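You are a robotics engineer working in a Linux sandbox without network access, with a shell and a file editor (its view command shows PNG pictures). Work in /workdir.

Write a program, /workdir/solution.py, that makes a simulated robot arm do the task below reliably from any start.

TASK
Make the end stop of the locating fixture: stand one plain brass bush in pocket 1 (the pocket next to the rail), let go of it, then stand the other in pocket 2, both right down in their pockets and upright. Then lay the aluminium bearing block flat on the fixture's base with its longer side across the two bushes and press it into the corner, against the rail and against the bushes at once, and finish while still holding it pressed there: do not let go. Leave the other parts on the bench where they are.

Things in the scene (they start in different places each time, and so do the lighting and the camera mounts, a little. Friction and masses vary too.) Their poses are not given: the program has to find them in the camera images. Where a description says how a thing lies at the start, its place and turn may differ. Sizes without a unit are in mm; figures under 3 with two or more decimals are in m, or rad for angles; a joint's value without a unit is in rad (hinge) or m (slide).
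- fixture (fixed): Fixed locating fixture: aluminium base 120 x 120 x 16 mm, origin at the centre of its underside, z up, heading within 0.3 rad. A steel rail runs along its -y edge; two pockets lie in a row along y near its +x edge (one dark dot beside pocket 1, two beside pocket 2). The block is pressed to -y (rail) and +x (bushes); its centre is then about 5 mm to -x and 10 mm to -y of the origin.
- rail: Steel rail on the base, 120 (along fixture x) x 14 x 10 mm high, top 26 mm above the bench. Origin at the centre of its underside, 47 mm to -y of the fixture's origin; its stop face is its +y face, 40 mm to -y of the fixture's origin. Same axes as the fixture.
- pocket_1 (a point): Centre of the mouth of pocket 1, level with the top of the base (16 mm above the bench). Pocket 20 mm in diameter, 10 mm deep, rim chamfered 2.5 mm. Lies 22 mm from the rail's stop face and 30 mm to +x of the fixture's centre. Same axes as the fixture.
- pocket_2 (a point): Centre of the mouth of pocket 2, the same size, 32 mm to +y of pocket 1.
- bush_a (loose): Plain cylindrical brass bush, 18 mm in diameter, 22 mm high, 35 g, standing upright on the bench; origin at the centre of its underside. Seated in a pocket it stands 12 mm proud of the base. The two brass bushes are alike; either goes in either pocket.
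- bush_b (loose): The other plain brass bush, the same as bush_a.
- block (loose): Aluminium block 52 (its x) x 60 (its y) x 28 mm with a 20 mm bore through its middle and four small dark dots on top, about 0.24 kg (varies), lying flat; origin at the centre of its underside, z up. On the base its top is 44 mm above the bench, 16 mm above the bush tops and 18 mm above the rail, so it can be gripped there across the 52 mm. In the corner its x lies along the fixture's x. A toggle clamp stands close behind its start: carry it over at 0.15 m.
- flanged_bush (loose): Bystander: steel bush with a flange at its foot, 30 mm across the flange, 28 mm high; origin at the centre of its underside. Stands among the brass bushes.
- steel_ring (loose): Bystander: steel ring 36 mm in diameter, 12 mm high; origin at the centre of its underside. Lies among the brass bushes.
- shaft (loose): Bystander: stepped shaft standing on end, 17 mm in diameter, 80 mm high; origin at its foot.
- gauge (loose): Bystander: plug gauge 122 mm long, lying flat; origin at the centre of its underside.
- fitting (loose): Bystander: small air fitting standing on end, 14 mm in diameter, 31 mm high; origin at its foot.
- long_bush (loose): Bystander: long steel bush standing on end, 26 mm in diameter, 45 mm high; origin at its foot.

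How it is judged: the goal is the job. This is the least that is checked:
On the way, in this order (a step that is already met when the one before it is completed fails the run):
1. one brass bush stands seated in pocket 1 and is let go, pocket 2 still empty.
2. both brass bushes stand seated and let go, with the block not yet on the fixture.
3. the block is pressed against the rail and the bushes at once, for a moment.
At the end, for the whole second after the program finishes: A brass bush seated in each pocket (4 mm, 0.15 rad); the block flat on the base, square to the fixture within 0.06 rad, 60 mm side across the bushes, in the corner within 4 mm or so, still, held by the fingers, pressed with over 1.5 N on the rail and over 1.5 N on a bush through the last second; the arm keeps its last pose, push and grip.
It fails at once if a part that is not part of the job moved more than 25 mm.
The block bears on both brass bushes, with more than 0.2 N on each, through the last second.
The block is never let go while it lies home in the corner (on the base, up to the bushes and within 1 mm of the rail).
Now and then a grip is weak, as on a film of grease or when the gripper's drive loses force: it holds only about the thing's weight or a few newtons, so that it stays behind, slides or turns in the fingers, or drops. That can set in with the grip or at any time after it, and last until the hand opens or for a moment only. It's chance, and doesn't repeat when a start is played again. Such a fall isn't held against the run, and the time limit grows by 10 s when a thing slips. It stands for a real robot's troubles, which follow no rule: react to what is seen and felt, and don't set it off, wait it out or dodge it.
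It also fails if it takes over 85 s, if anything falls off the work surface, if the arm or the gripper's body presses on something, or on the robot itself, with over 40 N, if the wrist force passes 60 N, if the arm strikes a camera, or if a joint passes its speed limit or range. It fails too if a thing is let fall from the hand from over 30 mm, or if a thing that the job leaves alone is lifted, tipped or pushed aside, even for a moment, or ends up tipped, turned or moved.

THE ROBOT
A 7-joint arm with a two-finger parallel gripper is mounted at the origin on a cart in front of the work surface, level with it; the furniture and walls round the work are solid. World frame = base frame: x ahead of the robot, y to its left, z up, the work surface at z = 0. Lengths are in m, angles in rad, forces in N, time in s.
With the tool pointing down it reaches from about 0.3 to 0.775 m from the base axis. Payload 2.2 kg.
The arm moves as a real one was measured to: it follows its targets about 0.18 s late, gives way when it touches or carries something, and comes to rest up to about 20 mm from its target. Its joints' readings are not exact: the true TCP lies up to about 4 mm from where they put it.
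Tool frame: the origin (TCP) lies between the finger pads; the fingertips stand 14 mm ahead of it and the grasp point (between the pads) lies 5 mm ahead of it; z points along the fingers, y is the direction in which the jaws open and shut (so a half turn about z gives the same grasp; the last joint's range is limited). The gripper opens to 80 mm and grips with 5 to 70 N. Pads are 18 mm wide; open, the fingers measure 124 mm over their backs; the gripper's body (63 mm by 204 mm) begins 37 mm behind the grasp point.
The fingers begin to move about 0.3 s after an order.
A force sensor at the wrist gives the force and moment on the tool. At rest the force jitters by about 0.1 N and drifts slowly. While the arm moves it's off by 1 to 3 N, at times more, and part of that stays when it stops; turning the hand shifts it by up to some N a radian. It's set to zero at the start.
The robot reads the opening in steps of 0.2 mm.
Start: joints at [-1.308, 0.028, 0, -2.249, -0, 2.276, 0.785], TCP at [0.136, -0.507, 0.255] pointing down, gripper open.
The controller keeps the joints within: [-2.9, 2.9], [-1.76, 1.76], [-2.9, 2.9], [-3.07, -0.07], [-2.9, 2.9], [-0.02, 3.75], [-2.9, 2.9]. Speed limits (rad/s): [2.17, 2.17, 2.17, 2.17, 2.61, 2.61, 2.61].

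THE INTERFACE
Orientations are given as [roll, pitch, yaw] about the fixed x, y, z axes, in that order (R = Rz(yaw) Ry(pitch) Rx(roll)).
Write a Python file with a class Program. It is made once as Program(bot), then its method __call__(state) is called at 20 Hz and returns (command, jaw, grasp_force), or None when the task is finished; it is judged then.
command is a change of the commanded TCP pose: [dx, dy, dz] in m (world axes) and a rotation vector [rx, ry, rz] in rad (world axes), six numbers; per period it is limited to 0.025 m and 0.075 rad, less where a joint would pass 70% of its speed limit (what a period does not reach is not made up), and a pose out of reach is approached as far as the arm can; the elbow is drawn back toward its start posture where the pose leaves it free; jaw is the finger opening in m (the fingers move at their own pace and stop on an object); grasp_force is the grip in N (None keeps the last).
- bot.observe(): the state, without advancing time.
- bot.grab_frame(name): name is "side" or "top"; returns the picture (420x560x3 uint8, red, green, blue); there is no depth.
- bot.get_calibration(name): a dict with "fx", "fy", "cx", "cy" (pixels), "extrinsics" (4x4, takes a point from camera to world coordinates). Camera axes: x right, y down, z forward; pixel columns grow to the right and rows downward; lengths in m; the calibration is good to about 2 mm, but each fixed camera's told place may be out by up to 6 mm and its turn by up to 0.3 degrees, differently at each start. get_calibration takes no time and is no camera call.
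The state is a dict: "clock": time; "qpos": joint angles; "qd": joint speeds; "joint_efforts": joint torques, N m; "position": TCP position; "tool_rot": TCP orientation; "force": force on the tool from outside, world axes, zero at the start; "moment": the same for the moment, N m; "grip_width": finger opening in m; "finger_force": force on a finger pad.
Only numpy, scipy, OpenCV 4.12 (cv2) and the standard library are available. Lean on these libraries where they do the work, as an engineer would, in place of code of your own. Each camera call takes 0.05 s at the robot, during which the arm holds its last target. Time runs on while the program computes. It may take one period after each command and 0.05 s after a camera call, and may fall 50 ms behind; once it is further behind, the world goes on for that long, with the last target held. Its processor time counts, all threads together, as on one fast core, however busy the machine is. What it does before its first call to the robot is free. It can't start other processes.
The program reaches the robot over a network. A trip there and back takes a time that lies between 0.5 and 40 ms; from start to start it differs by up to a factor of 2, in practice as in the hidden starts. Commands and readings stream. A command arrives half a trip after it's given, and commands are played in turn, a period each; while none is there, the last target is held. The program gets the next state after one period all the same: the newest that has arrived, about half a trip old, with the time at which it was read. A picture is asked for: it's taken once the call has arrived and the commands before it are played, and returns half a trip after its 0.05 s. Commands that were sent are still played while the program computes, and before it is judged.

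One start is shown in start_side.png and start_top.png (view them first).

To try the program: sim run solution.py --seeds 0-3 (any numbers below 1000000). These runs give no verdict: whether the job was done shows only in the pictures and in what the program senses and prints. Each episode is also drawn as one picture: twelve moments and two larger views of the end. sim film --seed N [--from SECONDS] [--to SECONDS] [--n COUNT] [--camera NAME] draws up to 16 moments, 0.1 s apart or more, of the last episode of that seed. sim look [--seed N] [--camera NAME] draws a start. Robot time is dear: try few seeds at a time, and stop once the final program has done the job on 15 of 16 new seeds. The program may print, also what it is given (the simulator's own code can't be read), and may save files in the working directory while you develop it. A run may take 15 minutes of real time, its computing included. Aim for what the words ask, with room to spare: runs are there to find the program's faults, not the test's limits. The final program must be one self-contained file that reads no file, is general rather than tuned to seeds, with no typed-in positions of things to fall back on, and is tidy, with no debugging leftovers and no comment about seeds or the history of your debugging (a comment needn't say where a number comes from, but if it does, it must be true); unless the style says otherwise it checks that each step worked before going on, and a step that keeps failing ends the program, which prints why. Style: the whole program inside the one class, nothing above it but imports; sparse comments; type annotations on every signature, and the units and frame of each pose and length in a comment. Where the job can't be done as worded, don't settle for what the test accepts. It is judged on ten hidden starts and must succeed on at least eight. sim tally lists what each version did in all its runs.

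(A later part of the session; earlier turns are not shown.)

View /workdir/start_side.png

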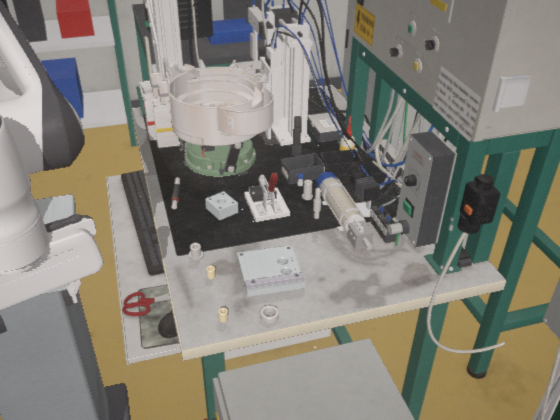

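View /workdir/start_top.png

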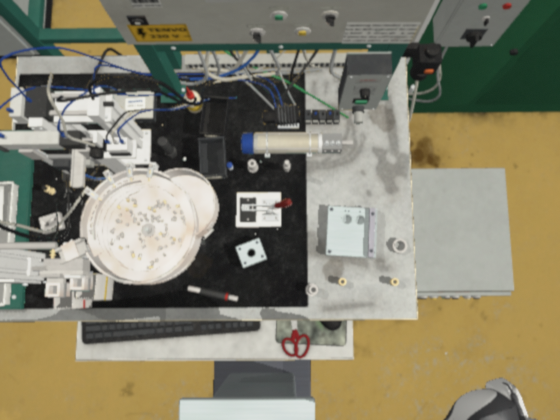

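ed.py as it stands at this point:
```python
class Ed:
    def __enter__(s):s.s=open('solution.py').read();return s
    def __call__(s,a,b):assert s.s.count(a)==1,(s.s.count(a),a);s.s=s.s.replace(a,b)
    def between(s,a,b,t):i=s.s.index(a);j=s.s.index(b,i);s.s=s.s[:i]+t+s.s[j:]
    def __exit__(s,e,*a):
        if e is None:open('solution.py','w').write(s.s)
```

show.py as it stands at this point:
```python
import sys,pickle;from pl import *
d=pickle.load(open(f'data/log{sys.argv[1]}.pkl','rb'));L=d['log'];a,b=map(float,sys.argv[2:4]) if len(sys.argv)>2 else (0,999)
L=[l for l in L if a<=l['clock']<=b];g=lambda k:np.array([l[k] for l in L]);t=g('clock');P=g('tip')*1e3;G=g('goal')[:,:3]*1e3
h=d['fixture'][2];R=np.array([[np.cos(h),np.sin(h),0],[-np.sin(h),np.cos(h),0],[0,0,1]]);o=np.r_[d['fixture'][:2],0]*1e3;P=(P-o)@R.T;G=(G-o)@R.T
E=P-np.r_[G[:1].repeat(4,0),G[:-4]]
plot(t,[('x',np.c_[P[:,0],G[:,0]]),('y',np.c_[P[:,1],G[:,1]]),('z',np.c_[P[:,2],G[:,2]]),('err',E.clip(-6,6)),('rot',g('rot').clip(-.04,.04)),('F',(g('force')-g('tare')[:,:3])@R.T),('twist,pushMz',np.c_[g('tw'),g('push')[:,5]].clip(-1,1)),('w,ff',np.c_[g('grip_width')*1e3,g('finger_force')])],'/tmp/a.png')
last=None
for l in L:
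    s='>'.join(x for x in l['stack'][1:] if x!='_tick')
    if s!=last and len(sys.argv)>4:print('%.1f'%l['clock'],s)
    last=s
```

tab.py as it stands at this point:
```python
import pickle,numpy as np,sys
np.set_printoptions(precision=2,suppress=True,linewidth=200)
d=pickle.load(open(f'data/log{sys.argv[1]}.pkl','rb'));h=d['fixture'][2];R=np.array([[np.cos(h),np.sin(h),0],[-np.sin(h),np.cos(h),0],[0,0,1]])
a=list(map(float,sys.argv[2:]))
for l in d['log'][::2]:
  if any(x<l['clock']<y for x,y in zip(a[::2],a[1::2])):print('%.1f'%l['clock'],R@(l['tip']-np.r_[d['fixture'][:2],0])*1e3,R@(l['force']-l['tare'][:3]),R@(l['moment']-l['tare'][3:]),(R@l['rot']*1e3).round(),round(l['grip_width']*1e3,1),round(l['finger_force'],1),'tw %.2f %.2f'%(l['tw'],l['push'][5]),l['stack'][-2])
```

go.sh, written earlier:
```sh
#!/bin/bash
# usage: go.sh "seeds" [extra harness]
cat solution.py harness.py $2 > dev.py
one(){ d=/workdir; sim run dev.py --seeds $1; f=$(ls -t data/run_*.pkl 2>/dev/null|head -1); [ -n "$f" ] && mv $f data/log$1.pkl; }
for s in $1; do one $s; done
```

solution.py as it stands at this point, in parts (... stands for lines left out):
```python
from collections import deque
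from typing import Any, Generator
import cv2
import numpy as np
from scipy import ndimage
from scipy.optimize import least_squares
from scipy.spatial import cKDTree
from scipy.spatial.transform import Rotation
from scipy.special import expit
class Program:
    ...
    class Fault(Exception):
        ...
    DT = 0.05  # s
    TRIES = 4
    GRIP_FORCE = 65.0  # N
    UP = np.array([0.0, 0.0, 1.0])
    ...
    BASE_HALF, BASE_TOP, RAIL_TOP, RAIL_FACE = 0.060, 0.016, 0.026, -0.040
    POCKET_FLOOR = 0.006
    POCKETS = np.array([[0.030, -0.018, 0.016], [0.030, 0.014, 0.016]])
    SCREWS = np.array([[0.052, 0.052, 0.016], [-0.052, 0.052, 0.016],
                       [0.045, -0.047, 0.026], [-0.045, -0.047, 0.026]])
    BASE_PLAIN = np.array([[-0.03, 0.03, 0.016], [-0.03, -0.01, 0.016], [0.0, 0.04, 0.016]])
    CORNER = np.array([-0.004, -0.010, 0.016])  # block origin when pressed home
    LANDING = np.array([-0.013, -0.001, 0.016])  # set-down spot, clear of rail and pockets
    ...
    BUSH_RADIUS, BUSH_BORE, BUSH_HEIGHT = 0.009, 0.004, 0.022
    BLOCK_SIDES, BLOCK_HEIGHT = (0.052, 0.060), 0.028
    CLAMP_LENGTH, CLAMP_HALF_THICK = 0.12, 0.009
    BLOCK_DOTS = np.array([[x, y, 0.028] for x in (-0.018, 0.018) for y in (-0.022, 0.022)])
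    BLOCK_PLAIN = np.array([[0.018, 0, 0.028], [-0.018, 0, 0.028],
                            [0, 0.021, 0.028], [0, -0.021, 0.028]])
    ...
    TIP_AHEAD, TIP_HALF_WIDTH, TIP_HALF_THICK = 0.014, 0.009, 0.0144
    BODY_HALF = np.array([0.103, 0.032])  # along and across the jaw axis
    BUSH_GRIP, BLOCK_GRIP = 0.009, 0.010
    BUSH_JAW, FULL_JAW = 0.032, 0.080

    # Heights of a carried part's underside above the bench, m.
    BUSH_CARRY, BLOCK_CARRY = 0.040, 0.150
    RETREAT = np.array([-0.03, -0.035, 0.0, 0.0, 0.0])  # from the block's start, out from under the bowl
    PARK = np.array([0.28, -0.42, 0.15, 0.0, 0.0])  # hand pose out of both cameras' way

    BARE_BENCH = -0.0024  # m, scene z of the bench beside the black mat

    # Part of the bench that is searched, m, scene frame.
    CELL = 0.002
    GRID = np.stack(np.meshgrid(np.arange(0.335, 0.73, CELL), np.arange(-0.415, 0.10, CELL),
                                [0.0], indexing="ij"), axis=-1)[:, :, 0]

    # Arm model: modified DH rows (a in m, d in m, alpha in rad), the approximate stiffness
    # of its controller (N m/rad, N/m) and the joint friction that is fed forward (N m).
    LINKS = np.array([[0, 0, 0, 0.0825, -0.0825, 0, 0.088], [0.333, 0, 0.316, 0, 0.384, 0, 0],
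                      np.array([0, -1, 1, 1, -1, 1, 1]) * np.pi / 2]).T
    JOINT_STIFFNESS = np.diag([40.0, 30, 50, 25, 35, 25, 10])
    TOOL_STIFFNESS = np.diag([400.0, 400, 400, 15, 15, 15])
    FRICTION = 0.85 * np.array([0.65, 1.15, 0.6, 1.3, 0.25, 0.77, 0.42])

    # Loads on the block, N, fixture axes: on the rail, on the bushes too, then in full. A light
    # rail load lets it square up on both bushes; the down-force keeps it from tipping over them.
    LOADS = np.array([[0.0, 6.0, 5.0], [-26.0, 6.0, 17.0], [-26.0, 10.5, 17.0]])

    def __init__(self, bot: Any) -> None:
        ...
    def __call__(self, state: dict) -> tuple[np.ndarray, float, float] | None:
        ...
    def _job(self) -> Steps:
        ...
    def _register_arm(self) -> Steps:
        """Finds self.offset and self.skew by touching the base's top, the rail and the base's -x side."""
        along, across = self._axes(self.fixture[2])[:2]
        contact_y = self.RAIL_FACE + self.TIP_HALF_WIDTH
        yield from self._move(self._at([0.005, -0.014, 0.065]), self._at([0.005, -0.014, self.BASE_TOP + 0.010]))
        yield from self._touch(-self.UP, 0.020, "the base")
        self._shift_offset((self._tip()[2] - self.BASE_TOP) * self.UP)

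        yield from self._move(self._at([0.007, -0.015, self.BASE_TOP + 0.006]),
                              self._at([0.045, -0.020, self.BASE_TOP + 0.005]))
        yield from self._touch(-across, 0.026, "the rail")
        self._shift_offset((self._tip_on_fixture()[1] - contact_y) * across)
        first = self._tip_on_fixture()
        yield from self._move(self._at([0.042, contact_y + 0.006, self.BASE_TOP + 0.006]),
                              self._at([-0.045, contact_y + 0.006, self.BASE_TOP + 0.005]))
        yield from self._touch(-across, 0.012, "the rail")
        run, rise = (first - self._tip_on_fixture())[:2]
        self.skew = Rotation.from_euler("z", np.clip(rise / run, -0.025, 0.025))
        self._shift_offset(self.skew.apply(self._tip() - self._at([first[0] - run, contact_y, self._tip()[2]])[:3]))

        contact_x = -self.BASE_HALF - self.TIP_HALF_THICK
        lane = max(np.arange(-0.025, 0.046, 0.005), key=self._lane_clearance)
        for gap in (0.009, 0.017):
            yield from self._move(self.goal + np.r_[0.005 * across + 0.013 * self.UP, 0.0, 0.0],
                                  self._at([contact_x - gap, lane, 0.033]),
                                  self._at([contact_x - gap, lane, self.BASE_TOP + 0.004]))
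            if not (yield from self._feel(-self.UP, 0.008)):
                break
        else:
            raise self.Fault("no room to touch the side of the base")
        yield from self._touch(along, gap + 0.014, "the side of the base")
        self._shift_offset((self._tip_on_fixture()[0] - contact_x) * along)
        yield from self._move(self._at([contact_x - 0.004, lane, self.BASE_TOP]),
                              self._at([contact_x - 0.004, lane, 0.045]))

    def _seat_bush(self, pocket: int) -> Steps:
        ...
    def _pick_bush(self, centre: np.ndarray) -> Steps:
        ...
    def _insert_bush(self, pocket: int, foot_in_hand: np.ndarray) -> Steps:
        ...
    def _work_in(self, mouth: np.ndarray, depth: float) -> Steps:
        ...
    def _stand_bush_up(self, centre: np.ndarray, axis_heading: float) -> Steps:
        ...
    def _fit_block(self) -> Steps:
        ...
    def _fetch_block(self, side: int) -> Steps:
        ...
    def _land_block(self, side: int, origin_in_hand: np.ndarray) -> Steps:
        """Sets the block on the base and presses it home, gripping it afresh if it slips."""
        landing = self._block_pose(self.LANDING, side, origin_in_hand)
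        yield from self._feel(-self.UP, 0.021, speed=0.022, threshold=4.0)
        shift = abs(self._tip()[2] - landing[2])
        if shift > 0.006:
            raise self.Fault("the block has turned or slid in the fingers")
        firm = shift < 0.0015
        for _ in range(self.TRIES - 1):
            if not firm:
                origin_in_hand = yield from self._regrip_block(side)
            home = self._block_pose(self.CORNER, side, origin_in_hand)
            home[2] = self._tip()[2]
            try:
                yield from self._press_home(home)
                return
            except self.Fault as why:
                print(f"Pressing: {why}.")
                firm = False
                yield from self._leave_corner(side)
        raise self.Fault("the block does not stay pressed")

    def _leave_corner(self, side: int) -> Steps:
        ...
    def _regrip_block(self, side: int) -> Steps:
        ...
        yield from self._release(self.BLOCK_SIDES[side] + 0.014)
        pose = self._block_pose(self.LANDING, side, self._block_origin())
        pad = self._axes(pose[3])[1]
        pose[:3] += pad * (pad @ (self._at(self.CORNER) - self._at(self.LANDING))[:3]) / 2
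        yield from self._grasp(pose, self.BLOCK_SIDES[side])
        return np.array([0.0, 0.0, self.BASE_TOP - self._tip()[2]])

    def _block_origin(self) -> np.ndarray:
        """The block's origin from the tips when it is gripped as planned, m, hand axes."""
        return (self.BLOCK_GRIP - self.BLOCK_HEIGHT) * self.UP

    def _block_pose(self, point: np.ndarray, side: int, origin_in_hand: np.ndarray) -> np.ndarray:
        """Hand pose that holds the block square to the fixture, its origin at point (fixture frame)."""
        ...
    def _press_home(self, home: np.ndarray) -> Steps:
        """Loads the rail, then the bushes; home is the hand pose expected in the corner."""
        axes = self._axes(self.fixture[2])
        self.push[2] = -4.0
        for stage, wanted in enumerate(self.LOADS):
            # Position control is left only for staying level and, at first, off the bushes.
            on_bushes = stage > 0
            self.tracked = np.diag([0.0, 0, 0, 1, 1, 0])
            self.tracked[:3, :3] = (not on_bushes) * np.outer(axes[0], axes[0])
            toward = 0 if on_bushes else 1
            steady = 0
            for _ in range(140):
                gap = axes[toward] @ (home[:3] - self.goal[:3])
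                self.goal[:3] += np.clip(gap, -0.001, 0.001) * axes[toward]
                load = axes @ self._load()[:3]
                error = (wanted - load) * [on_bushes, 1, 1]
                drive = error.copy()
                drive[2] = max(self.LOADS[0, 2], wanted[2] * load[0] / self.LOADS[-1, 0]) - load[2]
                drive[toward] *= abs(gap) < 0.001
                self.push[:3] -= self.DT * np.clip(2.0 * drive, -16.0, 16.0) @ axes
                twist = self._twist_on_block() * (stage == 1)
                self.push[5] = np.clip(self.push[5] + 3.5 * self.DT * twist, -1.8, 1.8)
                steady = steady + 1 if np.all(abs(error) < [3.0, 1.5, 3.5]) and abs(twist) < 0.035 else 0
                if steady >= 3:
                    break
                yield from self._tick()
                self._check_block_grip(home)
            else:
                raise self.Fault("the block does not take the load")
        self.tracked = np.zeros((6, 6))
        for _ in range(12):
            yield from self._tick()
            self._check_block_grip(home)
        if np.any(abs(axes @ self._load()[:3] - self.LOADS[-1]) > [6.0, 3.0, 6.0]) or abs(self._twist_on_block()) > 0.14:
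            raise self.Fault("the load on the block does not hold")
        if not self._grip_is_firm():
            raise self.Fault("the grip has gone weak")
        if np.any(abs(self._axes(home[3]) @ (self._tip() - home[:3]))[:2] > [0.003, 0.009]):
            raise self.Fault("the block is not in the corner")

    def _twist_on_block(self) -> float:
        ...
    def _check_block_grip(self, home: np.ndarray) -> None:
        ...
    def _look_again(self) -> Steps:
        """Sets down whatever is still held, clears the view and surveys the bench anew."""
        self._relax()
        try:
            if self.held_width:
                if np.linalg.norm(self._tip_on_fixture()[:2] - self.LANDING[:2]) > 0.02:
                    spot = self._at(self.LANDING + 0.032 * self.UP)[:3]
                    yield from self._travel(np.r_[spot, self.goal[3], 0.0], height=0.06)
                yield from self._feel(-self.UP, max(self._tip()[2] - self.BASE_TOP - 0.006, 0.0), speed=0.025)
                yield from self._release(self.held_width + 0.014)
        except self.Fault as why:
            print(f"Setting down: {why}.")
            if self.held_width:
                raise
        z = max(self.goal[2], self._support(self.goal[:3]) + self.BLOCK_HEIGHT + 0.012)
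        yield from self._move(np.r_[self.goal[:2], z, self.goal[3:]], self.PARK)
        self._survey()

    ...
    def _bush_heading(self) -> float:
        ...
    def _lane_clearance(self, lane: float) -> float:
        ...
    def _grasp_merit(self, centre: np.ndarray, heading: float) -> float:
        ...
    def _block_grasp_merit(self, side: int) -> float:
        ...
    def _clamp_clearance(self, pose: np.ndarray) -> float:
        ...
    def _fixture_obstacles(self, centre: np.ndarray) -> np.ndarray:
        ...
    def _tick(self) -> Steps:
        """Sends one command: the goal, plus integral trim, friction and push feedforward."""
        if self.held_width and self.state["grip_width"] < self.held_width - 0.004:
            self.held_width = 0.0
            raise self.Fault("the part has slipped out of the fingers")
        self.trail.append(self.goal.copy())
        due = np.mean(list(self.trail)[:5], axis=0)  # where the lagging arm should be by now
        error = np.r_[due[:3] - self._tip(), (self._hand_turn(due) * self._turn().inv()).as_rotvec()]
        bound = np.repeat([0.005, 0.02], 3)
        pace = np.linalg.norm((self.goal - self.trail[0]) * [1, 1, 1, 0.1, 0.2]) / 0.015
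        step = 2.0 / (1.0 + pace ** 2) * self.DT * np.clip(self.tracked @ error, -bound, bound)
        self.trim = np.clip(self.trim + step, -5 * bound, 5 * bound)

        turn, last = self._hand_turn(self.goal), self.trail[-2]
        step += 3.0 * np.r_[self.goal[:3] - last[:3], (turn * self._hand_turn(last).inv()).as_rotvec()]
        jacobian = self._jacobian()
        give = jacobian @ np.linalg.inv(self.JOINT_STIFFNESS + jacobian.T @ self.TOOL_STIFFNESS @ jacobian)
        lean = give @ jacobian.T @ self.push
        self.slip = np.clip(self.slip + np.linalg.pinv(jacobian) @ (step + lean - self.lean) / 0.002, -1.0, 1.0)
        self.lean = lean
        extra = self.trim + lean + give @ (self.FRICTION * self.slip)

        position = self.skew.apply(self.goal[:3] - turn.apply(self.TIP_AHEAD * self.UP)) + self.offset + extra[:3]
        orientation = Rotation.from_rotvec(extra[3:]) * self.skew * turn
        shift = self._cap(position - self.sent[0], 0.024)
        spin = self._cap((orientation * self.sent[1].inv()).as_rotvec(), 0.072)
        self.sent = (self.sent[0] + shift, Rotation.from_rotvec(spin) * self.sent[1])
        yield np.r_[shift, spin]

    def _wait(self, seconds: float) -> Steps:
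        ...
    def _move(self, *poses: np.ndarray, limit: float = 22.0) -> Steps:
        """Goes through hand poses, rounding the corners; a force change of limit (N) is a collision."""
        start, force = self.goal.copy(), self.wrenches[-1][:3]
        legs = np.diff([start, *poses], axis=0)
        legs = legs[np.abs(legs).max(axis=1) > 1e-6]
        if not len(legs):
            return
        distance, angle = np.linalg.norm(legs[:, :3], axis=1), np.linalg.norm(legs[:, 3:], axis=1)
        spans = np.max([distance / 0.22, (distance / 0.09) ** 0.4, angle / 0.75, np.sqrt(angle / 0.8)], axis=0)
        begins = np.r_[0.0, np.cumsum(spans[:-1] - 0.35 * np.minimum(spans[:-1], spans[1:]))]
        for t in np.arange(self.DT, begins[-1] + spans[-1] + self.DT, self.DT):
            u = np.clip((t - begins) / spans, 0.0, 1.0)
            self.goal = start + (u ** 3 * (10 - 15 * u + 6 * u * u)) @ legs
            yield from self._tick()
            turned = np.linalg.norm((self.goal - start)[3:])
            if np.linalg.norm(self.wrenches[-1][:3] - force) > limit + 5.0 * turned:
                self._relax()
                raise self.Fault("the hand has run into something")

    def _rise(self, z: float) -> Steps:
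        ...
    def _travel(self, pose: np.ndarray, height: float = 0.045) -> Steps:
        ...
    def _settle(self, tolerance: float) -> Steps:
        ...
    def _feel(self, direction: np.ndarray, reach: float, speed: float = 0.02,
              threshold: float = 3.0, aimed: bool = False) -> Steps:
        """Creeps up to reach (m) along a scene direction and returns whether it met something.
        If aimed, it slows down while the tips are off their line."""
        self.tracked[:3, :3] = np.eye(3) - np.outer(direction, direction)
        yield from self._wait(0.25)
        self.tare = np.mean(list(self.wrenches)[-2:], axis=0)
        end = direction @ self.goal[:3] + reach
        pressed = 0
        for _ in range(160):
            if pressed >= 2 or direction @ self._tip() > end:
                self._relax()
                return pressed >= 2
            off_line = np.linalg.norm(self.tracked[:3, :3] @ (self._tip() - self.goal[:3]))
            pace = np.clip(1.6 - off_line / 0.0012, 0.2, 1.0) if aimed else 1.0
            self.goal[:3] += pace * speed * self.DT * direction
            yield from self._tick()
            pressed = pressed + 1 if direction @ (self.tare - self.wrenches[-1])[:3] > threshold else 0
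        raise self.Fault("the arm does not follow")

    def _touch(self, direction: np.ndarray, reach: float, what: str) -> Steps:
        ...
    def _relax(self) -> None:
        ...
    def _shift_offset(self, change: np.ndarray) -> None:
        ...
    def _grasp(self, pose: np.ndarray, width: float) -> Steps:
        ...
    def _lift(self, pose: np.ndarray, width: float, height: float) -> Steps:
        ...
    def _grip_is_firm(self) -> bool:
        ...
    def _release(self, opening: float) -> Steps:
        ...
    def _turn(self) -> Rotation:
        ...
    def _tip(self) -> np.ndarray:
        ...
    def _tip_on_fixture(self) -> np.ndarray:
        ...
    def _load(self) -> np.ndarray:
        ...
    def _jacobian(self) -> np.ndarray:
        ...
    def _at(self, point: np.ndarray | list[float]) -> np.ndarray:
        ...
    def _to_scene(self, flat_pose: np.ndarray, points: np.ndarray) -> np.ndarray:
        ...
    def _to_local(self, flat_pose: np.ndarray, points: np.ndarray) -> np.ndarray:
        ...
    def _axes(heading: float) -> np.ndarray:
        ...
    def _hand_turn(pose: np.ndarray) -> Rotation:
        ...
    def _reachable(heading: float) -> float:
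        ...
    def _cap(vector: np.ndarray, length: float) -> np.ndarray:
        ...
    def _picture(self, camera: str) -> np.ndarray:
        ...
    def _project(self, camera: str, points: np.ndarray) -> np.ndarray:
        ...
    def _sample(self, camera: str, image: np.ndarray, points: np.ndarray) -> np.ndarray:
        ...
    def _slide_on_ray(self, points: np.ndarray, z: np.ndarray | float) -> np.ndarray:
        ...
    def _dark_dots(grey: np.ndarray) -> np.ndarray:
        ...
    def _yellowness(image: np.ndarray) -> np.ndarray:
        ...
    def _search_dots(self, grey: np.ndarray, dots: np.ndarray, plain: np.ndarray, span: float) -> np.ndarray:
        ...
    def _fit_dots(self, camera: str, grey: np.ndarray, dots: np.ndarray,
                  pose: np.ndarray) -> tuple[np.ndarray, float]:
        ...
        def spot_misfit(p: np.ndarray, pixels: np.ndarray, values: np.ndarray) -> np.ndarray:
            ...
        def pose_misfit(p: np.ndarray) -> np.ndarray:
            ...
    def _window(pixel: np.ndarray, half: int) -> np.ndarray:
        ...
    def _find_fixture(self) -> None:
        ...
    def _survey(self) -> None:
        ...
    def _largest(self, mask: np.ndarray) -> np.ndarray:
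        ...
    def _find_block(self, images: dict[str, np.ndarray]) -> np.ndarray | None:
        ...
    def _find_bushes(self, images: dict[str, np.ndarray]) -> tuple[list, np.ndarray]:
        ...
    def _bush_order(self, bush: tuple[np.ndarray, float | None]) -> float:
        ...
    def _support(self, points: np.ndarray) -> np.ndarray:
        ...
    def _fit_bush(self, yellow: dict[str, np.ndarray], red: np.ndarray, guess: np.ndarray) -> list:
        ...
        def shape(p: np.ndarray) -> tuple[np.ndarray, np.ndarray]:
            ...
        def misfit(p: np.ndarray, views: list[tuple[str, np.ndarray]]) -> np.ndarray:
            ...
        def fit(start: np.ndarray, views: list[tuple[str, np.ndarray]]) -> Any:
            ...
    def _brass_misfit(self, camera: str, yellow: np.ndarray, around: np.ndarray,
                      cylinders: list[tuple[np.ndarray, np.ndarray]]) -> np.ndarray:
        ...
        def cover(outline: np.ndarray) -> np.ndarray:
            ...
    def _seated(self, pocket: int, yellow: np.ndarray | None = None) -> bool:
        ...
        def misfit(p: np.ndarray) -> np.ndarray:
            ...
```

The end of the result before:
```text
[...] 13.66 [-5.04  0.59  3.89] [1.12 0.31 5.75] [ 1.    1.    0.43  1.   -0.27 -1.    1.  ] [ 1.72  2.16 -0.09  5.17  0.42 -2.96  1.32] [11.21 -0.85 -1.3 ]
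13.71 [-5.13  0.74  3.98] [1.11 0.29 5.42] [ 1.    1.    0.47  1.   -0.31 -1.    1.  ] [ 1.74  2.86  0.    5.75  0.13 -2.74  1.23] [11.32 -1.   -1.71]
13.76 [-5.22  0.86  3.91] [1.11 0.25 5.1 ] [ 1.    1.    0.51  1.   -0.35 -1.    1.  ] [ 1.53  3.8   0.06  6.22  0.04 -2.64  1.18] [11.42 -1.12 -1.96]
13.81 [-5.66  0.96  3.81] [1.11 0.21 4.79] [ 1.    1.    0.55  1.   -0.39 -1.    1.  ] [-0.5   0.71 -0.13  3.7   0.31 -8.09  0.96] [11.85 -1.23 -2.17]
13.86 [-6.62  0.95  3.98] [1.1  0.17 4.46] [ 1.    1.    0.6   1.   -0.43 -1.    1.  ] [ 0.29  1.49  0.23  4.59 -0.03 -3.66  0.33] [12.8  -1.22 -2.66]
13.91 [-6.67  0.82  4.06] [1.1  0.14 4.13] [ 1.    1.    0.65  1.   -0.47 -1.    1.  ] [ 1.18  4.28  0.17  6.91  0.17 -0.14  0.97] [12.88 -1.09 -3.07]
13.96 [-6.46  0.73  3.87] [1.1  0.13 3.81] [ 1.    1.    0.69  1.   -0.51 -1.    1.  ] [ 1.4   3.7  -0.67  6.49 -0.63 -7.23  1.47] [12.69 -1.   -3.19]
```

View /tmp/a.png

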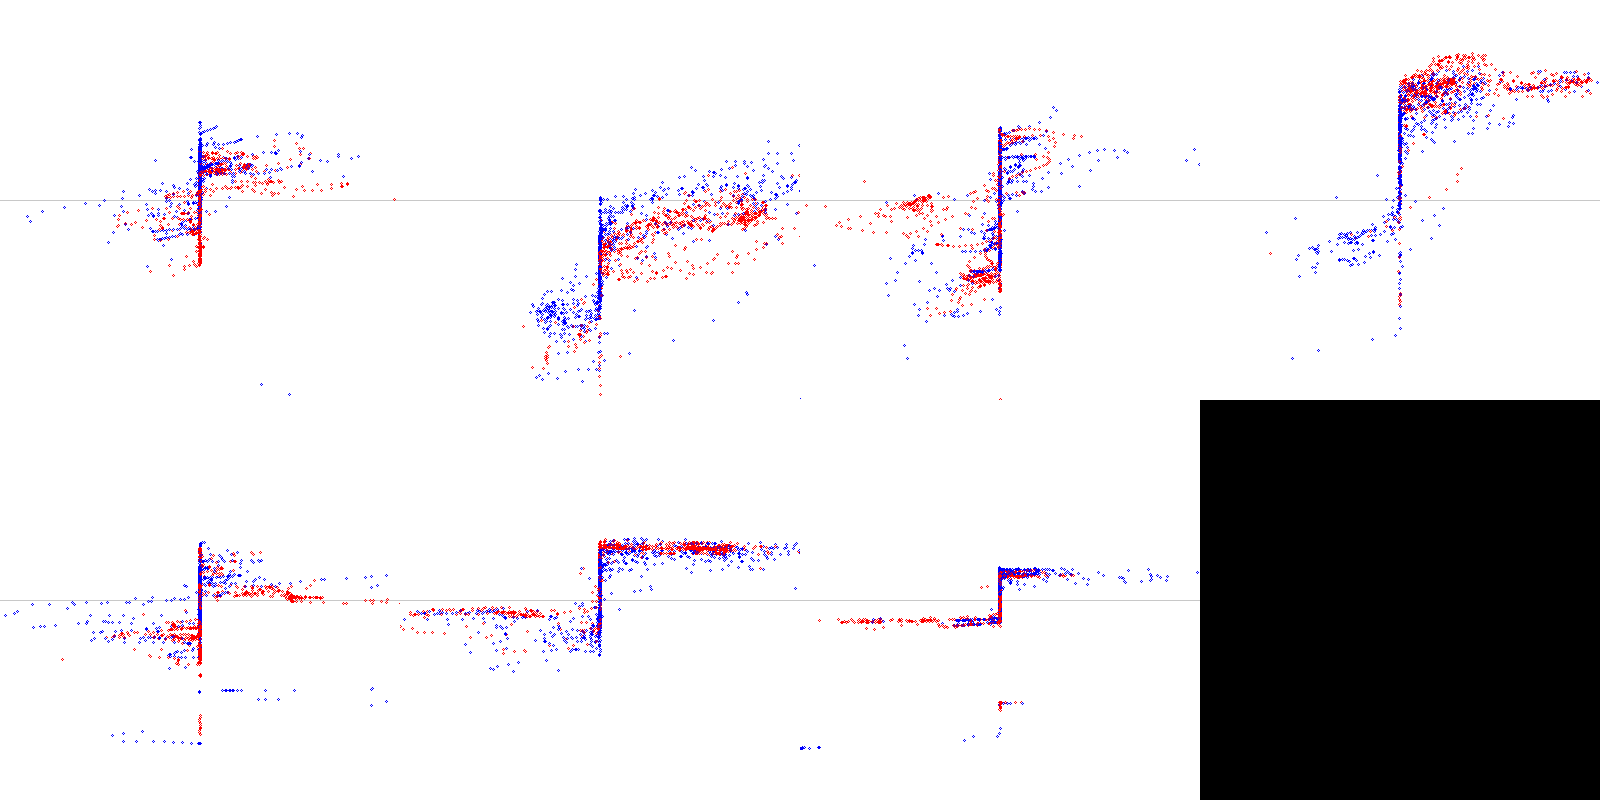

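```bash
cd /workdir; python3 - <<'E'
from ed import Ed
with Ed() as r:
    r("[0.65, 1.15, 0.6, 1.3, 0.25, 0.77, 0.42]","[0.65, 0.95, 0.7, 1.4, 0.35, 0.75, 0.46]")
    r('''        step = 2.0 / (1.0 + pace ** 2) * self.DT * np.clip(self.tracked @ error, -bound, bound)
''','''        error = np.clip(self.tracked @ error, -bound, bound) / (1.0 + pace ** 2)
        step = 2.5 * self.DT * error
''')
    r("extra = self.trim + lean","extra = 0.5 * error + self.trim + lean")
    r("the goal, plus integral trim, friction","the goal, plus feedback on the pose, plus friction")
    r('''            if pressed >= 2 or direction @ self._tip() > end:
                self._relax()
                return pressed >= 2
''','''            if pressed >= 2:
                self._relax()
                return True
            if direction @ self._tip() > end:
                self.tracked = np.eye(6)
                return False
''')
    r('''        yield from self._touch(along, gap + 0.014, "the side of the base")
''','''        yield from self._touch(along, gap + 0.014, "the side of the base")
        if self._tip()[2] > self.BASE_TOP - 0.002:
            raise self.Fault("the fingers have ridden up the side of the base")
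''')
    r("        yield from self._move(self._at([contact_x - 0.004, lane, self.BASE_TOP]),","        yield from self._move(self._at([contact_x - 0.004, lane, self._tip()[2] + 0.004]),")
    r("spans = np.max([distance / 0.22, (distance / 0.09) ** 0.4, angle / 0.75, np.sqrt(angle / 0.8)], axis=0)",
"""wrist = np.abs(np.diff(np.arctan2(*(start + np.cumsum([0 * start, *legs], axis=0))[:, 1::-1].T)) - legs[:, 3])
        spans = np.max([distance / 0.22, (distance / 0.09) ** 0.4, angle / 0.75, np.sqrt(angle / 0.8), wrist / 0.8], axis=0)""")
    r("self._move(np.r_[self.goal[:2], z, self.goal[3:]], self.PARK)","self._move(np.r_[self.goal[:2], z, self.goal[3:]],\n                              np.r_[self.PARK, np.clip(self.goal[3], -1.5, 0.3), 0.0])")
    r("PARK = np.array([0.28, -0.42, 0.15, 0.0, 0.0])  # hand pose out of both cameras' way","PARK = np.array([0.28, -0.42, 0.15])  # m, scene: the tips out of both cameras' way")
    r("twist = self._twist_on_block() * (stage == 1)","twist = self._twist_on_block() * on_bushes")
    r("abs(self._twist_on_block()) > 0.14","abs(self._twist_on_block()) > 0.10")
    r.between("        firm = shift < 0.0015","    def _block_origin",'''        if shift > 0.0015:
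            origin_in_hand = yield from self._regrip_block(side, origin_in_hand)
        for _ in range(self.TRIES - 1):
            home = self._block_pose(self.CORNER, side, origin_in_hand)
            home[2] = self._tip()[2]
            try:
                yield from self._press_home(home)
                return
            except self.Fault as why:
                print(f"Pressing: {why}.")
                origin_in_hand = yield from self._regrip_block(side, origin_in_hand)
        raise self.Fault("the block does not stay pressed")

    def _regrip_block(self, side: int, origin_in_hand: np.ndarray) -> Steps:
        """Grips the block anew on the base; returns its new origin from the tips (m, hand axes).
        A finger's flat first drags it clear of the corner, so that it is never let go at home."""
        self._relax()
        self.held_width = 0.0
        x, y, _ = self._to_local(self.fixture, self._tip() + origin_in_hand @ self._axes(self.goal[3]))
        spot = np.array([min(x, self.CORNER[0]), max(y, self.CORNER[1]), self.BASE_TOP])
        spot[side] = self.LANDING[side] + (-0.002, 0.002)[side]
        clear = self.goal.copy()
        clear[:3] += (spot - [x, y, 0.0])[side] * self._axes(self.fixture[2])[side]
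        yield from self._move(clear, limit=45.0)
        yield from self._settle(0.003)
        yield from self._release(self.BLOCK_SIDES[side] + 0.014)
        yield from self._grasp(self._block_pose(spot, side, self._block_origin()), self.BLOCK_SIDES[side])
        return np.array([0.0, 0.0, self.BASE_TOP - self._tip()[2]])

''')
E
./go.sh "9 11 16 10" 2>&1 | grep -v "^1 run"; python3 show.py 9 4 60
```

View /tmp/a.png

```text
seed 9: ran (59.16 s, 0.41 s of it while the program computed)
  peaks (forces smoothed over 0.04 s; joint_speed as a share of its limit): {'wrist_N': 32.14, 'joint_speed': 0.47}
  printed:
     14.9 offset [-6.2361 -4.84   -0.3328] guess [-6.0485  0.2695  0.    ] skew -0.0055
     18.7 in hand [ -0.   -1.4 -13.3]
     26.1 work_in dz0 9.7 dz1 0.9 xy0 [ 0.8 -0.3] xy1 [-1.1 -2.6] 4.2s
     32.0 in hand [  0.    0.1 -13.8]
     36.8 work_in dz0 9.8 dz1 0.8 xy0 [ 0.7 -0.5] xy1 [-1.6 -1.4] 1.4s
     47.5 side 0
     49.0 landed z 34.3152 0.5176
     57.9 home err [ 1.5 -5.2  0.3] load [-26.   10.1  16.9] twist -0.0225 rot [-0.0002  0.0002 -0.0056]
    Done: the block is held against the rail and both bushes.
seed 9 drawn, picture: /workdir/pics/film_44_9.png
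seed 11: ran (49.58 s, 0.38 s of it while the program computed)
  peaks (forces smoothed over 0.04 s; joint_speed as a share of its limit): {'wrist_N': 35.22, 'joint_speed': 0.39}
  printed:
     14.2 offset [ 7.9532 -0.3844 -0.5522] guess [4.7909 3.5622 0.    ] skew -0.0064
     18.3 in hand [  0.   -0.4 -13.6]
     21.6 work_in dz0 -0.1 dz1 -0.1 xy0 [ 0.4 -1.1] xy1 [ 0.4 -1.1] 0.0s
     27.4 in hand [  0.   -0.3 -13.9]
     31.2 work_in dz0 0.0 dz1 0.0 xy0 [ 1.  -0.5] xy1 [ 1.  -0.5] 0.0s
     41.3 side 0
     42.8 landed z 34.002 0.0714
     48.3 home err [ 2.  -2.5  0.3] load [-25.2  10.3  17.9] twist 0.0306 rot [ 0.0017 -0.0064 -0.0039]
    Done: the block is held against the rail and both bushes.
seed 11 drawn, picture: /workdir/pics/film_45_11.png
seed 16: ran (51.58 s, 0.38 s of it while the program computed)
  peaks (forces smoothed over 0.04 s; joint_speed as a share of its limit): {'wrist_N': 35.03, 'joint_speed': 0.52}
  printed:
     14.3 offset [ 3.121   2.4741 -0.3707] guess [2.1512 0.6737 0.    ] skew -0.0094
     18.5 in hand [ -0.   -0.9 -13.9]
     22.0 work_in dz0 9.9 dz1 0.1 xy0 [ 0.5 -0.5] xy1 [-0.2 -1.5] 0.5s
     27.9 in hand [  0.    0.2 -13.7]
     31.8 work_in dz0 0.1 dz1 0.1 xy0 [ 0.6 -0.4] xy1 [ 0.6 -0.4] 0.0s
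     42.0 side 1
     43.5 landed z 34.1609 0.4753
     50.3 home err [ 4.  -0.4  0.6] load [-25.2  10.   15.7] twist 0.0029 rot [-0.0011 -0.0027 -0.0217]
    Done: the block is held against the rail and both bushes.
seed 16 drawn, picture: /workdir/pics/film_46_16.png
seed 10: ran (50.78 s, 0.38 s of it while the program computed)
  peaks (forces smoothed over 0.04 s; joint_speed as a share of its limit): {'wrist_N': 34.8, 'joint_speed': 0.51}
  printed:
     14.6 offset [ 0.7551 -5.4921 -0.3996] guess [-0.348   3.1949  0.    ] skew -0.0097
     18.6 in hand [  0.   -0.1 -13.8]
     22.1 work_in dz0 9.8 dz1 0.1 xy0 [ 0.8 -0.6] xy1 [-1.  -1.3] 0.4s
     28.1 in hand [  0.    0.1 -13.8]
     31.5 work_in dz0 9.9 dz1 0.5 xy0 [ 0.2 -0.2] xy1 [-1.  -0.3] 0.4s
     41.2 side 1
     42.7 landed z 34.1019 0.4204
     49.5 home err [ 4.6 -0.3  0.5] load [-24.3  10.   16.1] twist 0.0039 rot [-0.0019 -0.0033 -0.0221]
    Done: the block is held against the rail and both bushes.
seed 10 drawn, picture: /workdir/pics/film_47_10.png
```

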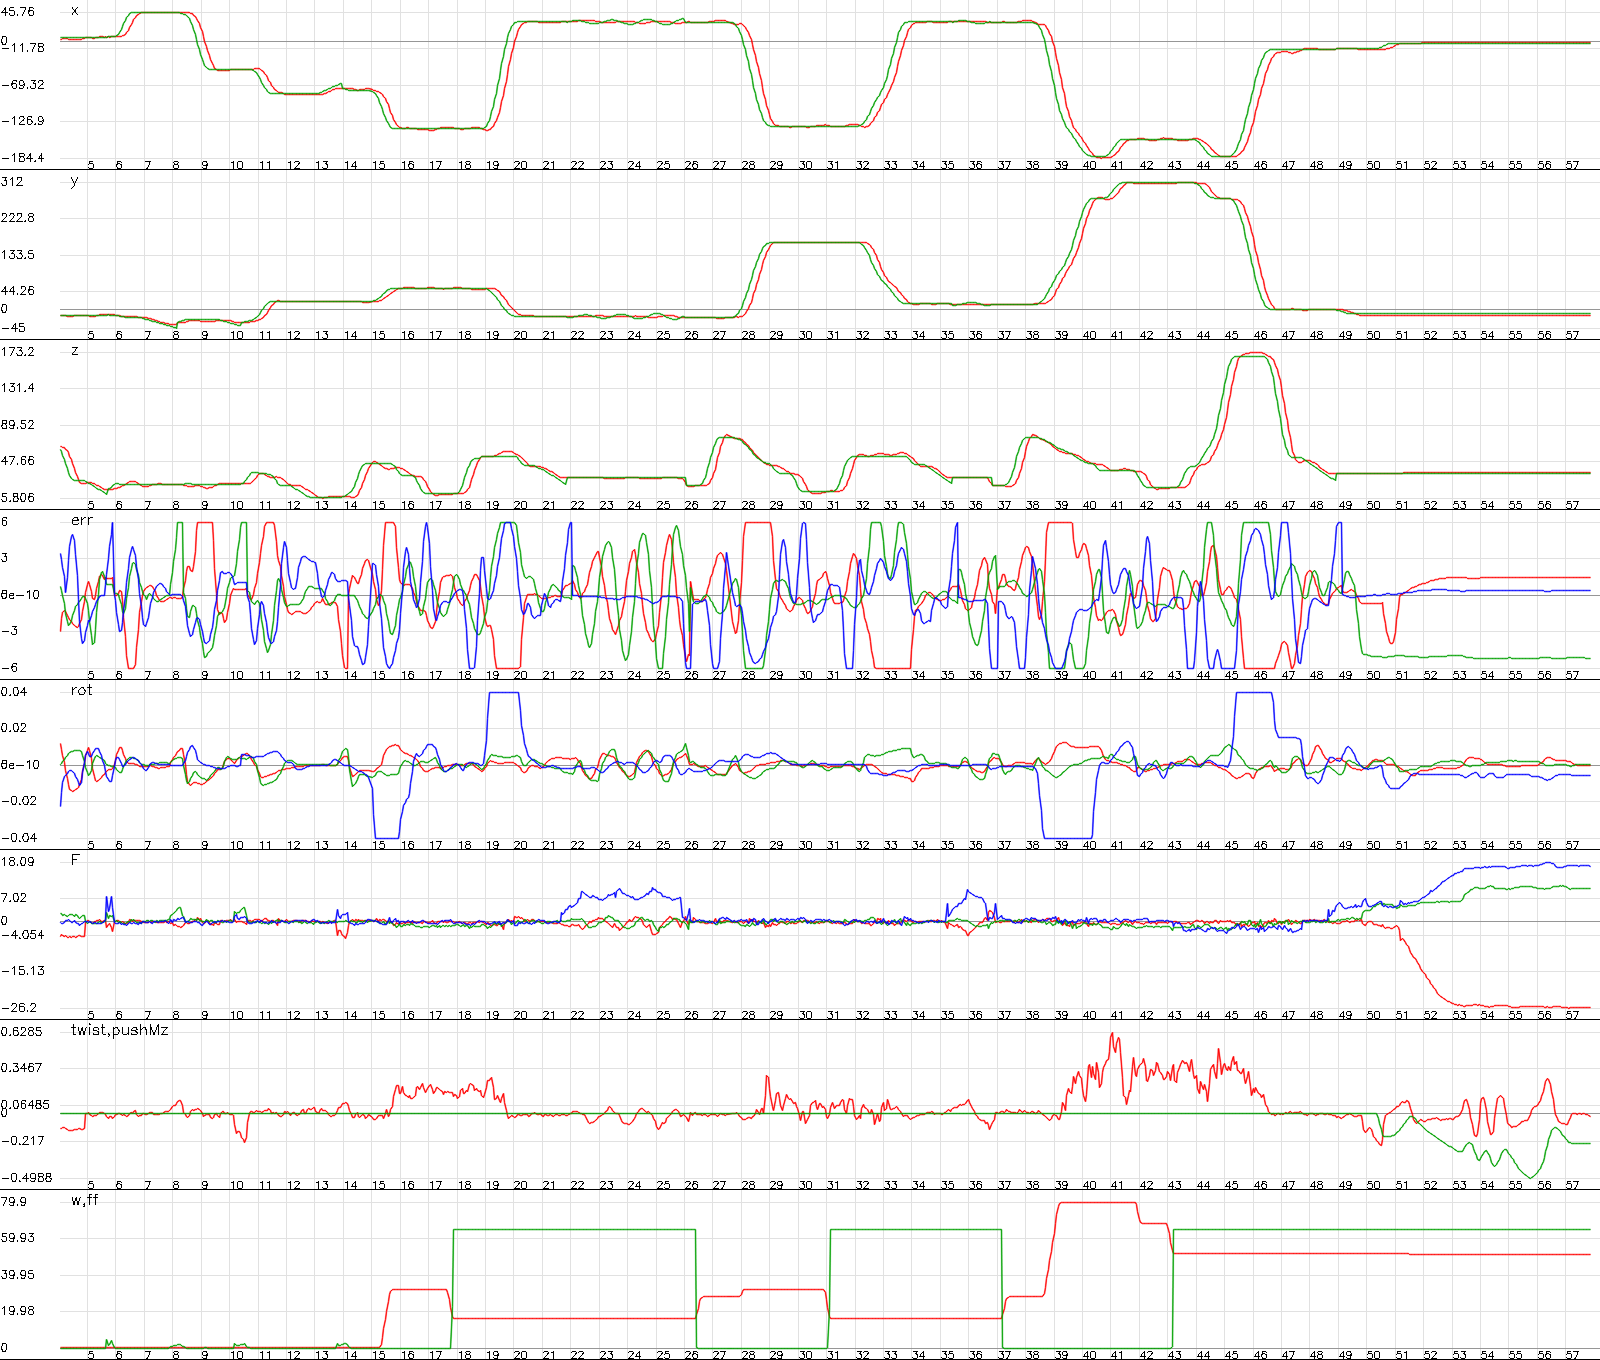

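```bash
cd /workdir; python3 tab.py 9 21 26.3 | cut -c1-96;  python3 -c "
import pickle,numpy as np
np.set_printoptions(precision=2,suppress=True,linewidth=200)
for l in pickle.load(open('/workdir/data/log9.pkl','rb'))['log'][::2]:
  if 53.2<l['clock']<57:print('%.2f'%l['clock'],l['slip'],l['qd']*100,round(l['tw'],2),l['rot']*1e3)"
```

```text
21.0 [ 29.71 -18.02  40.83] [ 0.11 -0.41  0.24] [-0.04  0.   -0.  ] [-1.  0. -1.] 16.3 65.0 tw -
21.1 [ 29.73 -17.3   39.2 ] [-0.24 -0.16 -0.19] [-0.02 -0.   -0.  ] [ 1. -0. -1.] 16.3 65.0 tw -
21.2 [ 29.8  -16.41  37.41] [-0.36  0.01 -0.57] [-0.01 -0.   -0.  ] [ 2. -1. -1.] 16.3 65.0 tw -
21.3 [ 29.91 -15.89  35.69] [-0.22 -0.25 -0.21] [-0.01 -0.   -0.01] [ 3. -1. -1.] 16.3 65.0 tw -
21.4 [ 29.96 -15.85  33.81] [-0.49 -0.06  0.16] [-0.01 -0.01 -0.  ] [ 4. -1. -1.] 16.3 65.0 tw -
21.5 [ 29.93 -16.1   31.73] [-0.57  0.21 -0.22] [-0.03  0.   -0.  ] [ 4. -2. -1.] 16.3 65.0 tw -
21.6 [ 29.88 -16.35  29.56] [-0.53  0.24 -0.1 ] [-0.02  0.01 -0.01] [ 4. -2. -2.] 16.3 65.0 tw -
21.7 [ 30.43 -16.76  29.04] [-0.79  0.13  2.16] [ 0.01  0.09 -0.  ] [ 4. -3. -2.] 16.3 65.0 tw -
21.8 [ 30.77 -16.84  28.97] [-1.12  0.17  3.54] [ 0.02  0.18 -0.  ] [ 4. -4. -2.] 16.3 65.0 tw -
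21.9 [ 30.91 -16.87  28.91] [-1.36  0.39  4.46] [0.05 0.19 0.01] [ 4. -4. -2.] 16.3 65.0 tw -0.0
22.0 [ 31.01 -17.02  28.9 ] [-0.89  0.85  4.37] [ 0.18  0.09 -0.01] [ 4. -5. -2.] 16.3 65.0 tw 0
22.1 [ 31.31 -17.31  28.87] [-1.18  0.54  4.98] [0.11 0.18 0.01] [ 4. -3. -1.] 16.3 65.0 tw 0.01
22.2 [ 31.55 -17.55  28.86] [-1.12  0.77  5.68] [0.19 0.15 0.  ] [ 3.  1. -1.] 16.3 65.0 tw 0.01
22.3 [ 31.79 -17.67  28.85] [-1.83  0.6   6.96] [0.16 0.22 0.01] [ 0.  2. -1.] 16.3 65.0 tw 0.00
22.4 [ 32.37 -17.8   28.81] [-2.35  0.56  9.08] [0.15 0.39 0.  ] [-3. -1. -2.] 16.3 65.0 tw -0.0
22.5 [ 32.4  -17.59  28.83] [-1.18 -0.54  8.14] [-0.11  0.19 -0.  ] [-5. -5. -2.] 16.3 65.0 tw -
22.6 [ 32.35 -17.42  28.84] [-0.51 -1.65  7.65] [-0.31 -0.   -0.01] [-7. -8. -2.] 16.3 65.0 tw -
22.7 [ 32.21 -16.88  28.82] [-0.12 -1.81  7.43] [-0.29 -0.11 -0.01] [-7. -9. -1.] 16.3 65.0 tw -
22.8 [ 31.7  -15.74  28.81] [ 0.34 -1.5   7.76] [-0.23 -0.2  -0.01] [-4. -9. -1.] 16.3 65.0 tw -
22.9 [ 31.27 -15.36  28.78] [ 0.78 -0.94  7.19] [-0.09 -0.3  -0.01] [-1. -9. -3.] 16.3 65.0 tw -
23.0 [ 30.39 -15.28  28.78] [ 1.06 -0.35  6.61] [ 0.01 -0.33 -0.02] [ 4. -5. -4.] 16.3 65.0 tw -
23.1 [ 29.14 -15.62  28.74] [0.96 0.03 6.51] [ 0.18 -0.26 -0.02] [ 6.  1. -4.] 16.3 65.0 tw -0.0
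23.2 [ 28.57 -16.31  28.69] [0.13 1.13 6.98] [ 0.34 -0.12 -0.01] [ 6.  5. -3.] 16.3 65.0 tw 0.01
23.3 [ 28.57 -16.73  28.64] [-0.71  1.75  8.15] [0.47 0.15 0.01] [ 5.  7. -1.] 16.3 65.0 tw 0.04
23.4 [ 28.83 -16.93  28.63] [-1.51  1.3   8.09] [0.35 0.29 0.  ] [4. 9. 1.] 16.3 65.0 tw 0.03 0.
23.5 [ 29.41 -17.27  28.58] [-0.57  0.38  8.96] [ 0.2   0.16 -0.01] [3. 9. 1.] 16.3 65.0 tw 0.01
23.6 [ 30.14 -17.53  28.58] [-1.67  0.28  9.05] [0.21 0.35 0.01] [1. 4. 2.] 16.3 65.0 tw 0.00 0.
23.7 [ 30.94 -17.6   28.59] [-2.67 -0.32  9.91] [0.06 0.51 0.01] [-2. -1.  2.] 16.3 65.0 tw -0.0
23.8 [ 30.92 -17.3   28.69] [-1.85 -1.44  8.64] [-0.17  0.31  0.  ] [-3. -3.  1.] 16.3 65.0 tw -
23.9 [ 31.05 -16.88  28.76] [-0.9  -1.78  8.32] [-0.32  0.11 -0.  ] [-5. -5.  1.] 16.3 65.0 tw -
24.0 [ 30.99 -16.46  28.78] [ 0.17 -2.11  8.02] [-0.32 -0.11 -0.01] [-6. -8.  1.] 16.3 65.0 tw -
24.1 [ 30.58 -15.86  28.79] [ 0.06 -1.56  7.26] [-0.19 -0.16 -0.01] [-5. -8.  2.] 16.3 65.0 tw -
24.2 [ 30.27 -15.76  28.78] [ 1.19 -1.08  6.87] [-0.1  -0.33 -0.01] [-3. -7.  1.] 16.3 65.0 tw -
24.3 [ 29.06 -15.68  28.78] [1.29 0.04 6.58] [ 0.07 -0.29 -0.01] [ 1. -1. -0.] 16.3 65.0 tw -0.0
24.4 [ 28.16 -16.29  28.72] [1.02 0.95 6.96] [ 0.3  -0.18 -0.  ] [ 5.  3. -2.] 16.3 65.0 tw 0.03
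24.5 [ 27.95 -17.22  28.66] [0.13 1.26 7.33] [ 0.39  0.01 -0.01] [ 6.  5. -4.] 16.3 65.0 tw 0.04
24.6 [ 28.36 -17.7   28.6 ] [-1.6   0.37  7.93] [0.19 0.36 0.02] [ 7.  7. -4.] 16.3 65.0 tw 0.02
24.7 [ 29.26 -18.17  28.5 ] [-1.27  0.79  8.1 ] [0.25 0.32 0.02] [ 7.  8. -3.] 16.3 65.0 tw 0.02
24.8 [ 30.02 -18.53  28.35] [-2.92  0.24  9.07] [0.15 0.64 0.03] [ 4.  7. -1.] 16.3 65.0 tw -0.0
24.9 [ 30.33 -18.51  28.26] [-3.87 -0.88  9.66] [-0.05  0.76  0.04] [1. 4. 2.] 16.3 65.0 tw -0.0
25.0 [ 30.43 -18.19  28.35] [-3.68 -2.33  9.29] [-0.42  0.7   0.02] [-2.  1.  2.] 16.3 65.0 tw -
25.1 [ 30.66 -17.76  28.52] [-1.64 -1.88  8.75] [-0.36  0.17 -0.01] [-4. -3.  2.] 16.3 65.0 tw -
25.2 [ 31.47 -15.95  28.82] [-0.89 -1.47  7.74] [-0.3   0.05 -0.01] [-6. -7.  4.] 16.3 65.0 tw -
25.3 [ 31.37 -14.09  28.85] [ 0.15 -1.35  7.48] [-0.24 -0.15 -0.01] [-5. -9.  5.] 16.3 65.0 tw -
25.4 [ 30.9  -13.64  28.86] [ 0.94 -0.73  7.28] [-0.08 -0.28 -0.  ] [-4. -9.  5.] 16.3 65.0 tw -
25.5 [ 29.98 -13.81  28.85] [1.32 0.13 6.61] [ 0.12 -0.31 -0.01] [-2. -5.  5.] 16.3 65.0 tw -0.0
25.6 [ 28.42 -14.85  28.83] [0.91 0.81 6.85] [ 0.28 -0.21 -0.01] [1. 2. 2.] 16.3 65.0 tw 0.02 0.
25.7 [ 27.34 -17.    28.77] [0.53 0.83 6.97] [ 0.3 -0.  -0. ] [ 3.  6. -1.] 16.3 65.0 tw 0.03 0.
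25.8 [ 27.38 -19.49  28.72] [-1.19  0.57  7.23] [ 0.2   0.17 -0.01] [ 3.  7. -5.] 16.3 65.0 tw -
25.9 [ 28.5  -20.41  28.38] [ 0.16 -0.12  1.25] [-0.01 -0.07  0.  ] [ 4.  9. -5.] 16.3 65.0 tw -
26.0 [ 28.71 -19.94  23.42] [ 1.52 -0.69  0.6 ] [-0.08 -0.43 -0.02] [ 5. 12. -4.] 16.3 65.0 tw -
26.1 [ 30.11 -18.83  19.09] [-0.86 -2.44  2.4 ] [-0.68  0.33  0.01] [ 2.  5. -2.] 16.3 65.0 tw -
26.2 [ 29.83 -19.36  19.33] [ 0.05 -0.16  0.27] [-0.02  0.   -0.  ] [ 0.  1. -2.] 16.3 65.0 tw 0
53.25 [-0.55  1.    0.77  1.    1.    1.    0.35] [-0.78  0.18  0.86  0.02 -0.08 -0.12 -0.05] -0.01 [-1.31  1.98 -5.47]
53.35 [-1.    1.    0.49  1.    0.97  1.   -0.41] [-2.54  0.07  2.56 -0.02  0.09  0.21  0.05] 0.03 [-0.46  1.52 -5.97]
53.45 [-1.   1.   0.2  1.   0.7  1.  -1. ] [-5.46 -0.17  5.28  0.25 -1.32 -0.48 -0.09] 0.1 [ 1.61  0.45 -6.77]
53.55 [-1.    1.   -0.12  1.    0.25  1.   -1.  ] [-4.42 -0.03  4.83  0.37 -2.72 -0.29 -0.  ] 0.08 [ 3.63 -0.35 -6.37]
53.65 [-0.81  1.   -0.55  1.   -0.11  1.   -0.71] [-1.48 -0.03  1.32  0.13 -1.49  0.02  0.42] -0.03 [ 4.37 -0.64 -5.39]
53.75 [-0.48  1.   -1.    1.   -0.23  1.    0.24] [ 0.15  0.21  0.1  -0.3  -0.8  -0.14  0.03] -0.14 [ 3.9  -0.36 -4.45]
53.85 [-0.04  1.   -1.    1.   -0.17  1.    1.  ] [-0.19  0.05  0.   -0.14  0.08  0.14 -0.13] -0.18 [ 3.75 -0.29 -4.23]
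53.95 [ 0.37  1.   -1.    1.   -0.26  1.    1.  ] [-0.08  0.12 -0.02  0.13 -1.02 -0.17  3.21] -0.05 [ 3.65 -0.29 -6.07]
54.05 [ 0.56  1.   -1.    1.   -0.72  1.    0.71] [ 0.25  0.02 -0.11  0.11 -2.21 -0.01  1.95] 0.11 [ 2.77  0.14 -6.98]
54.15 [ 0.55  1.   -0.99  1.   -1.    1.    0.1 ] [ 0.25 -0.16  0.11 -0.01 -2.48 -0.16  1.02] 0.1 [ 1.48  0.84 -6.62]
54.25 [ 0.49  1.   -0.97  0.92 -0.9   1.    0.12] [ 0.18  0.24  0.25  0.08 -1.1  -0.11 -0.17] -0.07 [ 0.45  1.44 -5.13]
54.35 [ 0.52  1.   -0.99  0.77 -0.49  1.    0.86] [ 0.04  0.19  0.3   0.04 -0.07  0.02  0.  ] -0.16 [ 0.11  1.64 -4.55]
54.45 [ 0.58  1.   -1.    0.63 -0.06  1.    1.  ] [-0.02  0.14  0.07  0.05 -0.11 -0.05  1.49] -0.14 [ 0.11  1.64 -4.89]
54.55 [ 0.5   1.   -0.92  0.65 -0.02  1.    0.75] [ 0.04 -0.02  0.21 -0.09 -0.07 -0.04  0.8 ] 0.07 [ 0.1   1.64 -6.66]
54.65 [ 0.35  1.   -0.74  0.74 -0.23  1.   -0.03] [-0.03 -0.14  0.25 -0.09  0.28  0.01  0.01] 0.13 [ 0.1   1.64 -6.93]
54.75 [ 0.2   1.   -0.57  0.84 -0.46  1.   -0.88] [ 0.17  0.24  0.24  0.16 -0.05  0.18  0.21] 0.13 [ 0.1   1.65 -6.91]
54.85 [-0.    1.   -0.39  0.88 -0.53  1.   -1.  ] [-0.21 -0.13  0.01  0.15 -1.49 -0.02  0.  ] 0.06 [-0.37  1.9  -6.03]
54.95 [-0.27  1.   -0.28  0.94 -0.26  1.   -0.95] [ 0.09  0.13  0.04 -0.06 -0.32  0.01  0.01] -0.07 [-0.91  2.2  -5.  ]
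55.05 [-0.5   1.   -0.23  0.96  0.12  1.   -0.73] [ 0.14 -0.14 -0.11 -0.09 -0.13  0.02  0.01] -0.09 [-0.92  2.21 -4.96]
55.15 [-0.75  1.   -0.21  0.87  0.53  1.   -0.44] [-0.    0.03 -0.07  0.09 -0.08 -0.11 -0.2 ] -0.1 [-0.93  2.19 -4.96]
55.25 [-0.95  1.   -0.16  0.74  0.93  1.   -0.15] [-0.07  0.02 -0.    0.05  0.01 -0.08  0.02] -0.1 [-0.93  2.2  -4.99]
55.35 [-1.    1.   -0.07  0.61  1.    1.    0.14] [-0.36 -0.06  0.34  0.03  0.03 -0.14  0.1 ] -0.08 [-0.83  2.15 -5.06]
55.45 [-1.    0.99  0.03  0.49  1.    1.    0.38] [-0.51  0.27  0.27 -0.07  0.06 -0.23 -0.02] -0.07 [-0.54  1.99 -5.22]
55.55 [-1.    0.92  0.14  0.35  1.    1.    0.6 ] [-0.04 -0.01 -0.03 -0.31 -0.12 -0.07  0.32] -0.06 [-0.47  1.96 -5.26]
55.65 [-1.    0.86  0.25  0.21  1.    1.    0.78] [-0.26 -0.06 -0.06  0.12  0.03  0.    0.09] -0.06 [-0.48  1.96 -5.26]
55.75 [-1.    0.77  0.39  0.08  1.    1.    0.79] [-0.12  0.04  0.   -0.06 -0.14 -0.38  0.43] -0.01 [-0.47  1.96 -5.75]
55.85 [-1.    0.71  0.58  0.02  1.    1.    0.46] [-0.02 -0.12 -0.07 -0.14  0.15 -0.23 -0.05] 0.05 [-0.47  1.96 -6.17]
55.95 [-1.    0.63  0.75 -0.03  1.    1.    0.02] [-0.03 -0.03  0.    0.11 -0.04 -0.18  0.08] 0.05 [-0.45  1.94 -6.15]
56.05 [-1.    0.56  0.88 -0.05  0.95  1.   -0.52] [-1.69 -0.1   1.53  0.12  0.11 -0.18 -0.05] 0.08 [ 0.    1.71 -6.37]
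56.15 [-1.    0.42  0.94 -0.06  0.7   1.   -1.  ] [-2.69  0.18  2.49  0.06  0.09 -0.14 -0.23] 0.13 [ 1.27  1.05 -6.99]
56.25 [-0.98  0.19  0.88 -0.12  0.11  1.   -1.  ] [-2.87  0.28  2.6  -0.01  0.07 -0.21  0.13] 0.21 [ 2.87  0.19 -7.79]
56.35 [-0.85 -0.16  0.74 -0.22 -0.79  1.   -1.  ] [-0.46  0.08  0.52 -0.09  0.21  0.13 -0.55] 0.27 [ 3.89 -0.36 -8.22]
56.45 [-0.69 -0.52  0.56 -0.34 -1.    1.   -1.  ] [ 0.12 -0.04  0.22 -0.1  -0.39 -0.22 -0.42] 0.23 [ 3.89 -0.36 -7.78]
56.55 [-0.49 -0.82  0.41 -0.5  -1.    1.   -1.  ] [-0.09  0.12  0.08 -0.46 -1.26  0.02  0.21] 0.11 [ 3.2  -0.01 -6.62]
56.65 [-0.25 -0.95  0.23 -0.65 -1.    1.   -0.85] [-0.1  -0.12 -0.05 -0.23 -0.89  0.05 -0.08] -0.01 [ 2.72  0.23 -5.8 ]
56.75 [ 0.02 -0.91  0.04 -0.76 -1.    1.   -0.31] [-0.2   0.19  0.04  0.11 -0.3  -0.16  0.04] -0.06 [ 2.45  0.33 -5.35]
56.85 [ 0.32 -0.83 -0.17 -0.93 -1.    1.    0.39] [ 0.05  0.18 -0.    0.2   0.02 -0.05  0.09] -0.08 [ 2.39  0.32 -5.29]
56.95 [ 0.62 -0.77 -0.38 -1.   -0.99  1.    1.  ] [ 0.12 -0.03  0.06 -0.14 -0.17  0.38  0.07] -0.08 [ 2.38  0.3  -5.27]
```

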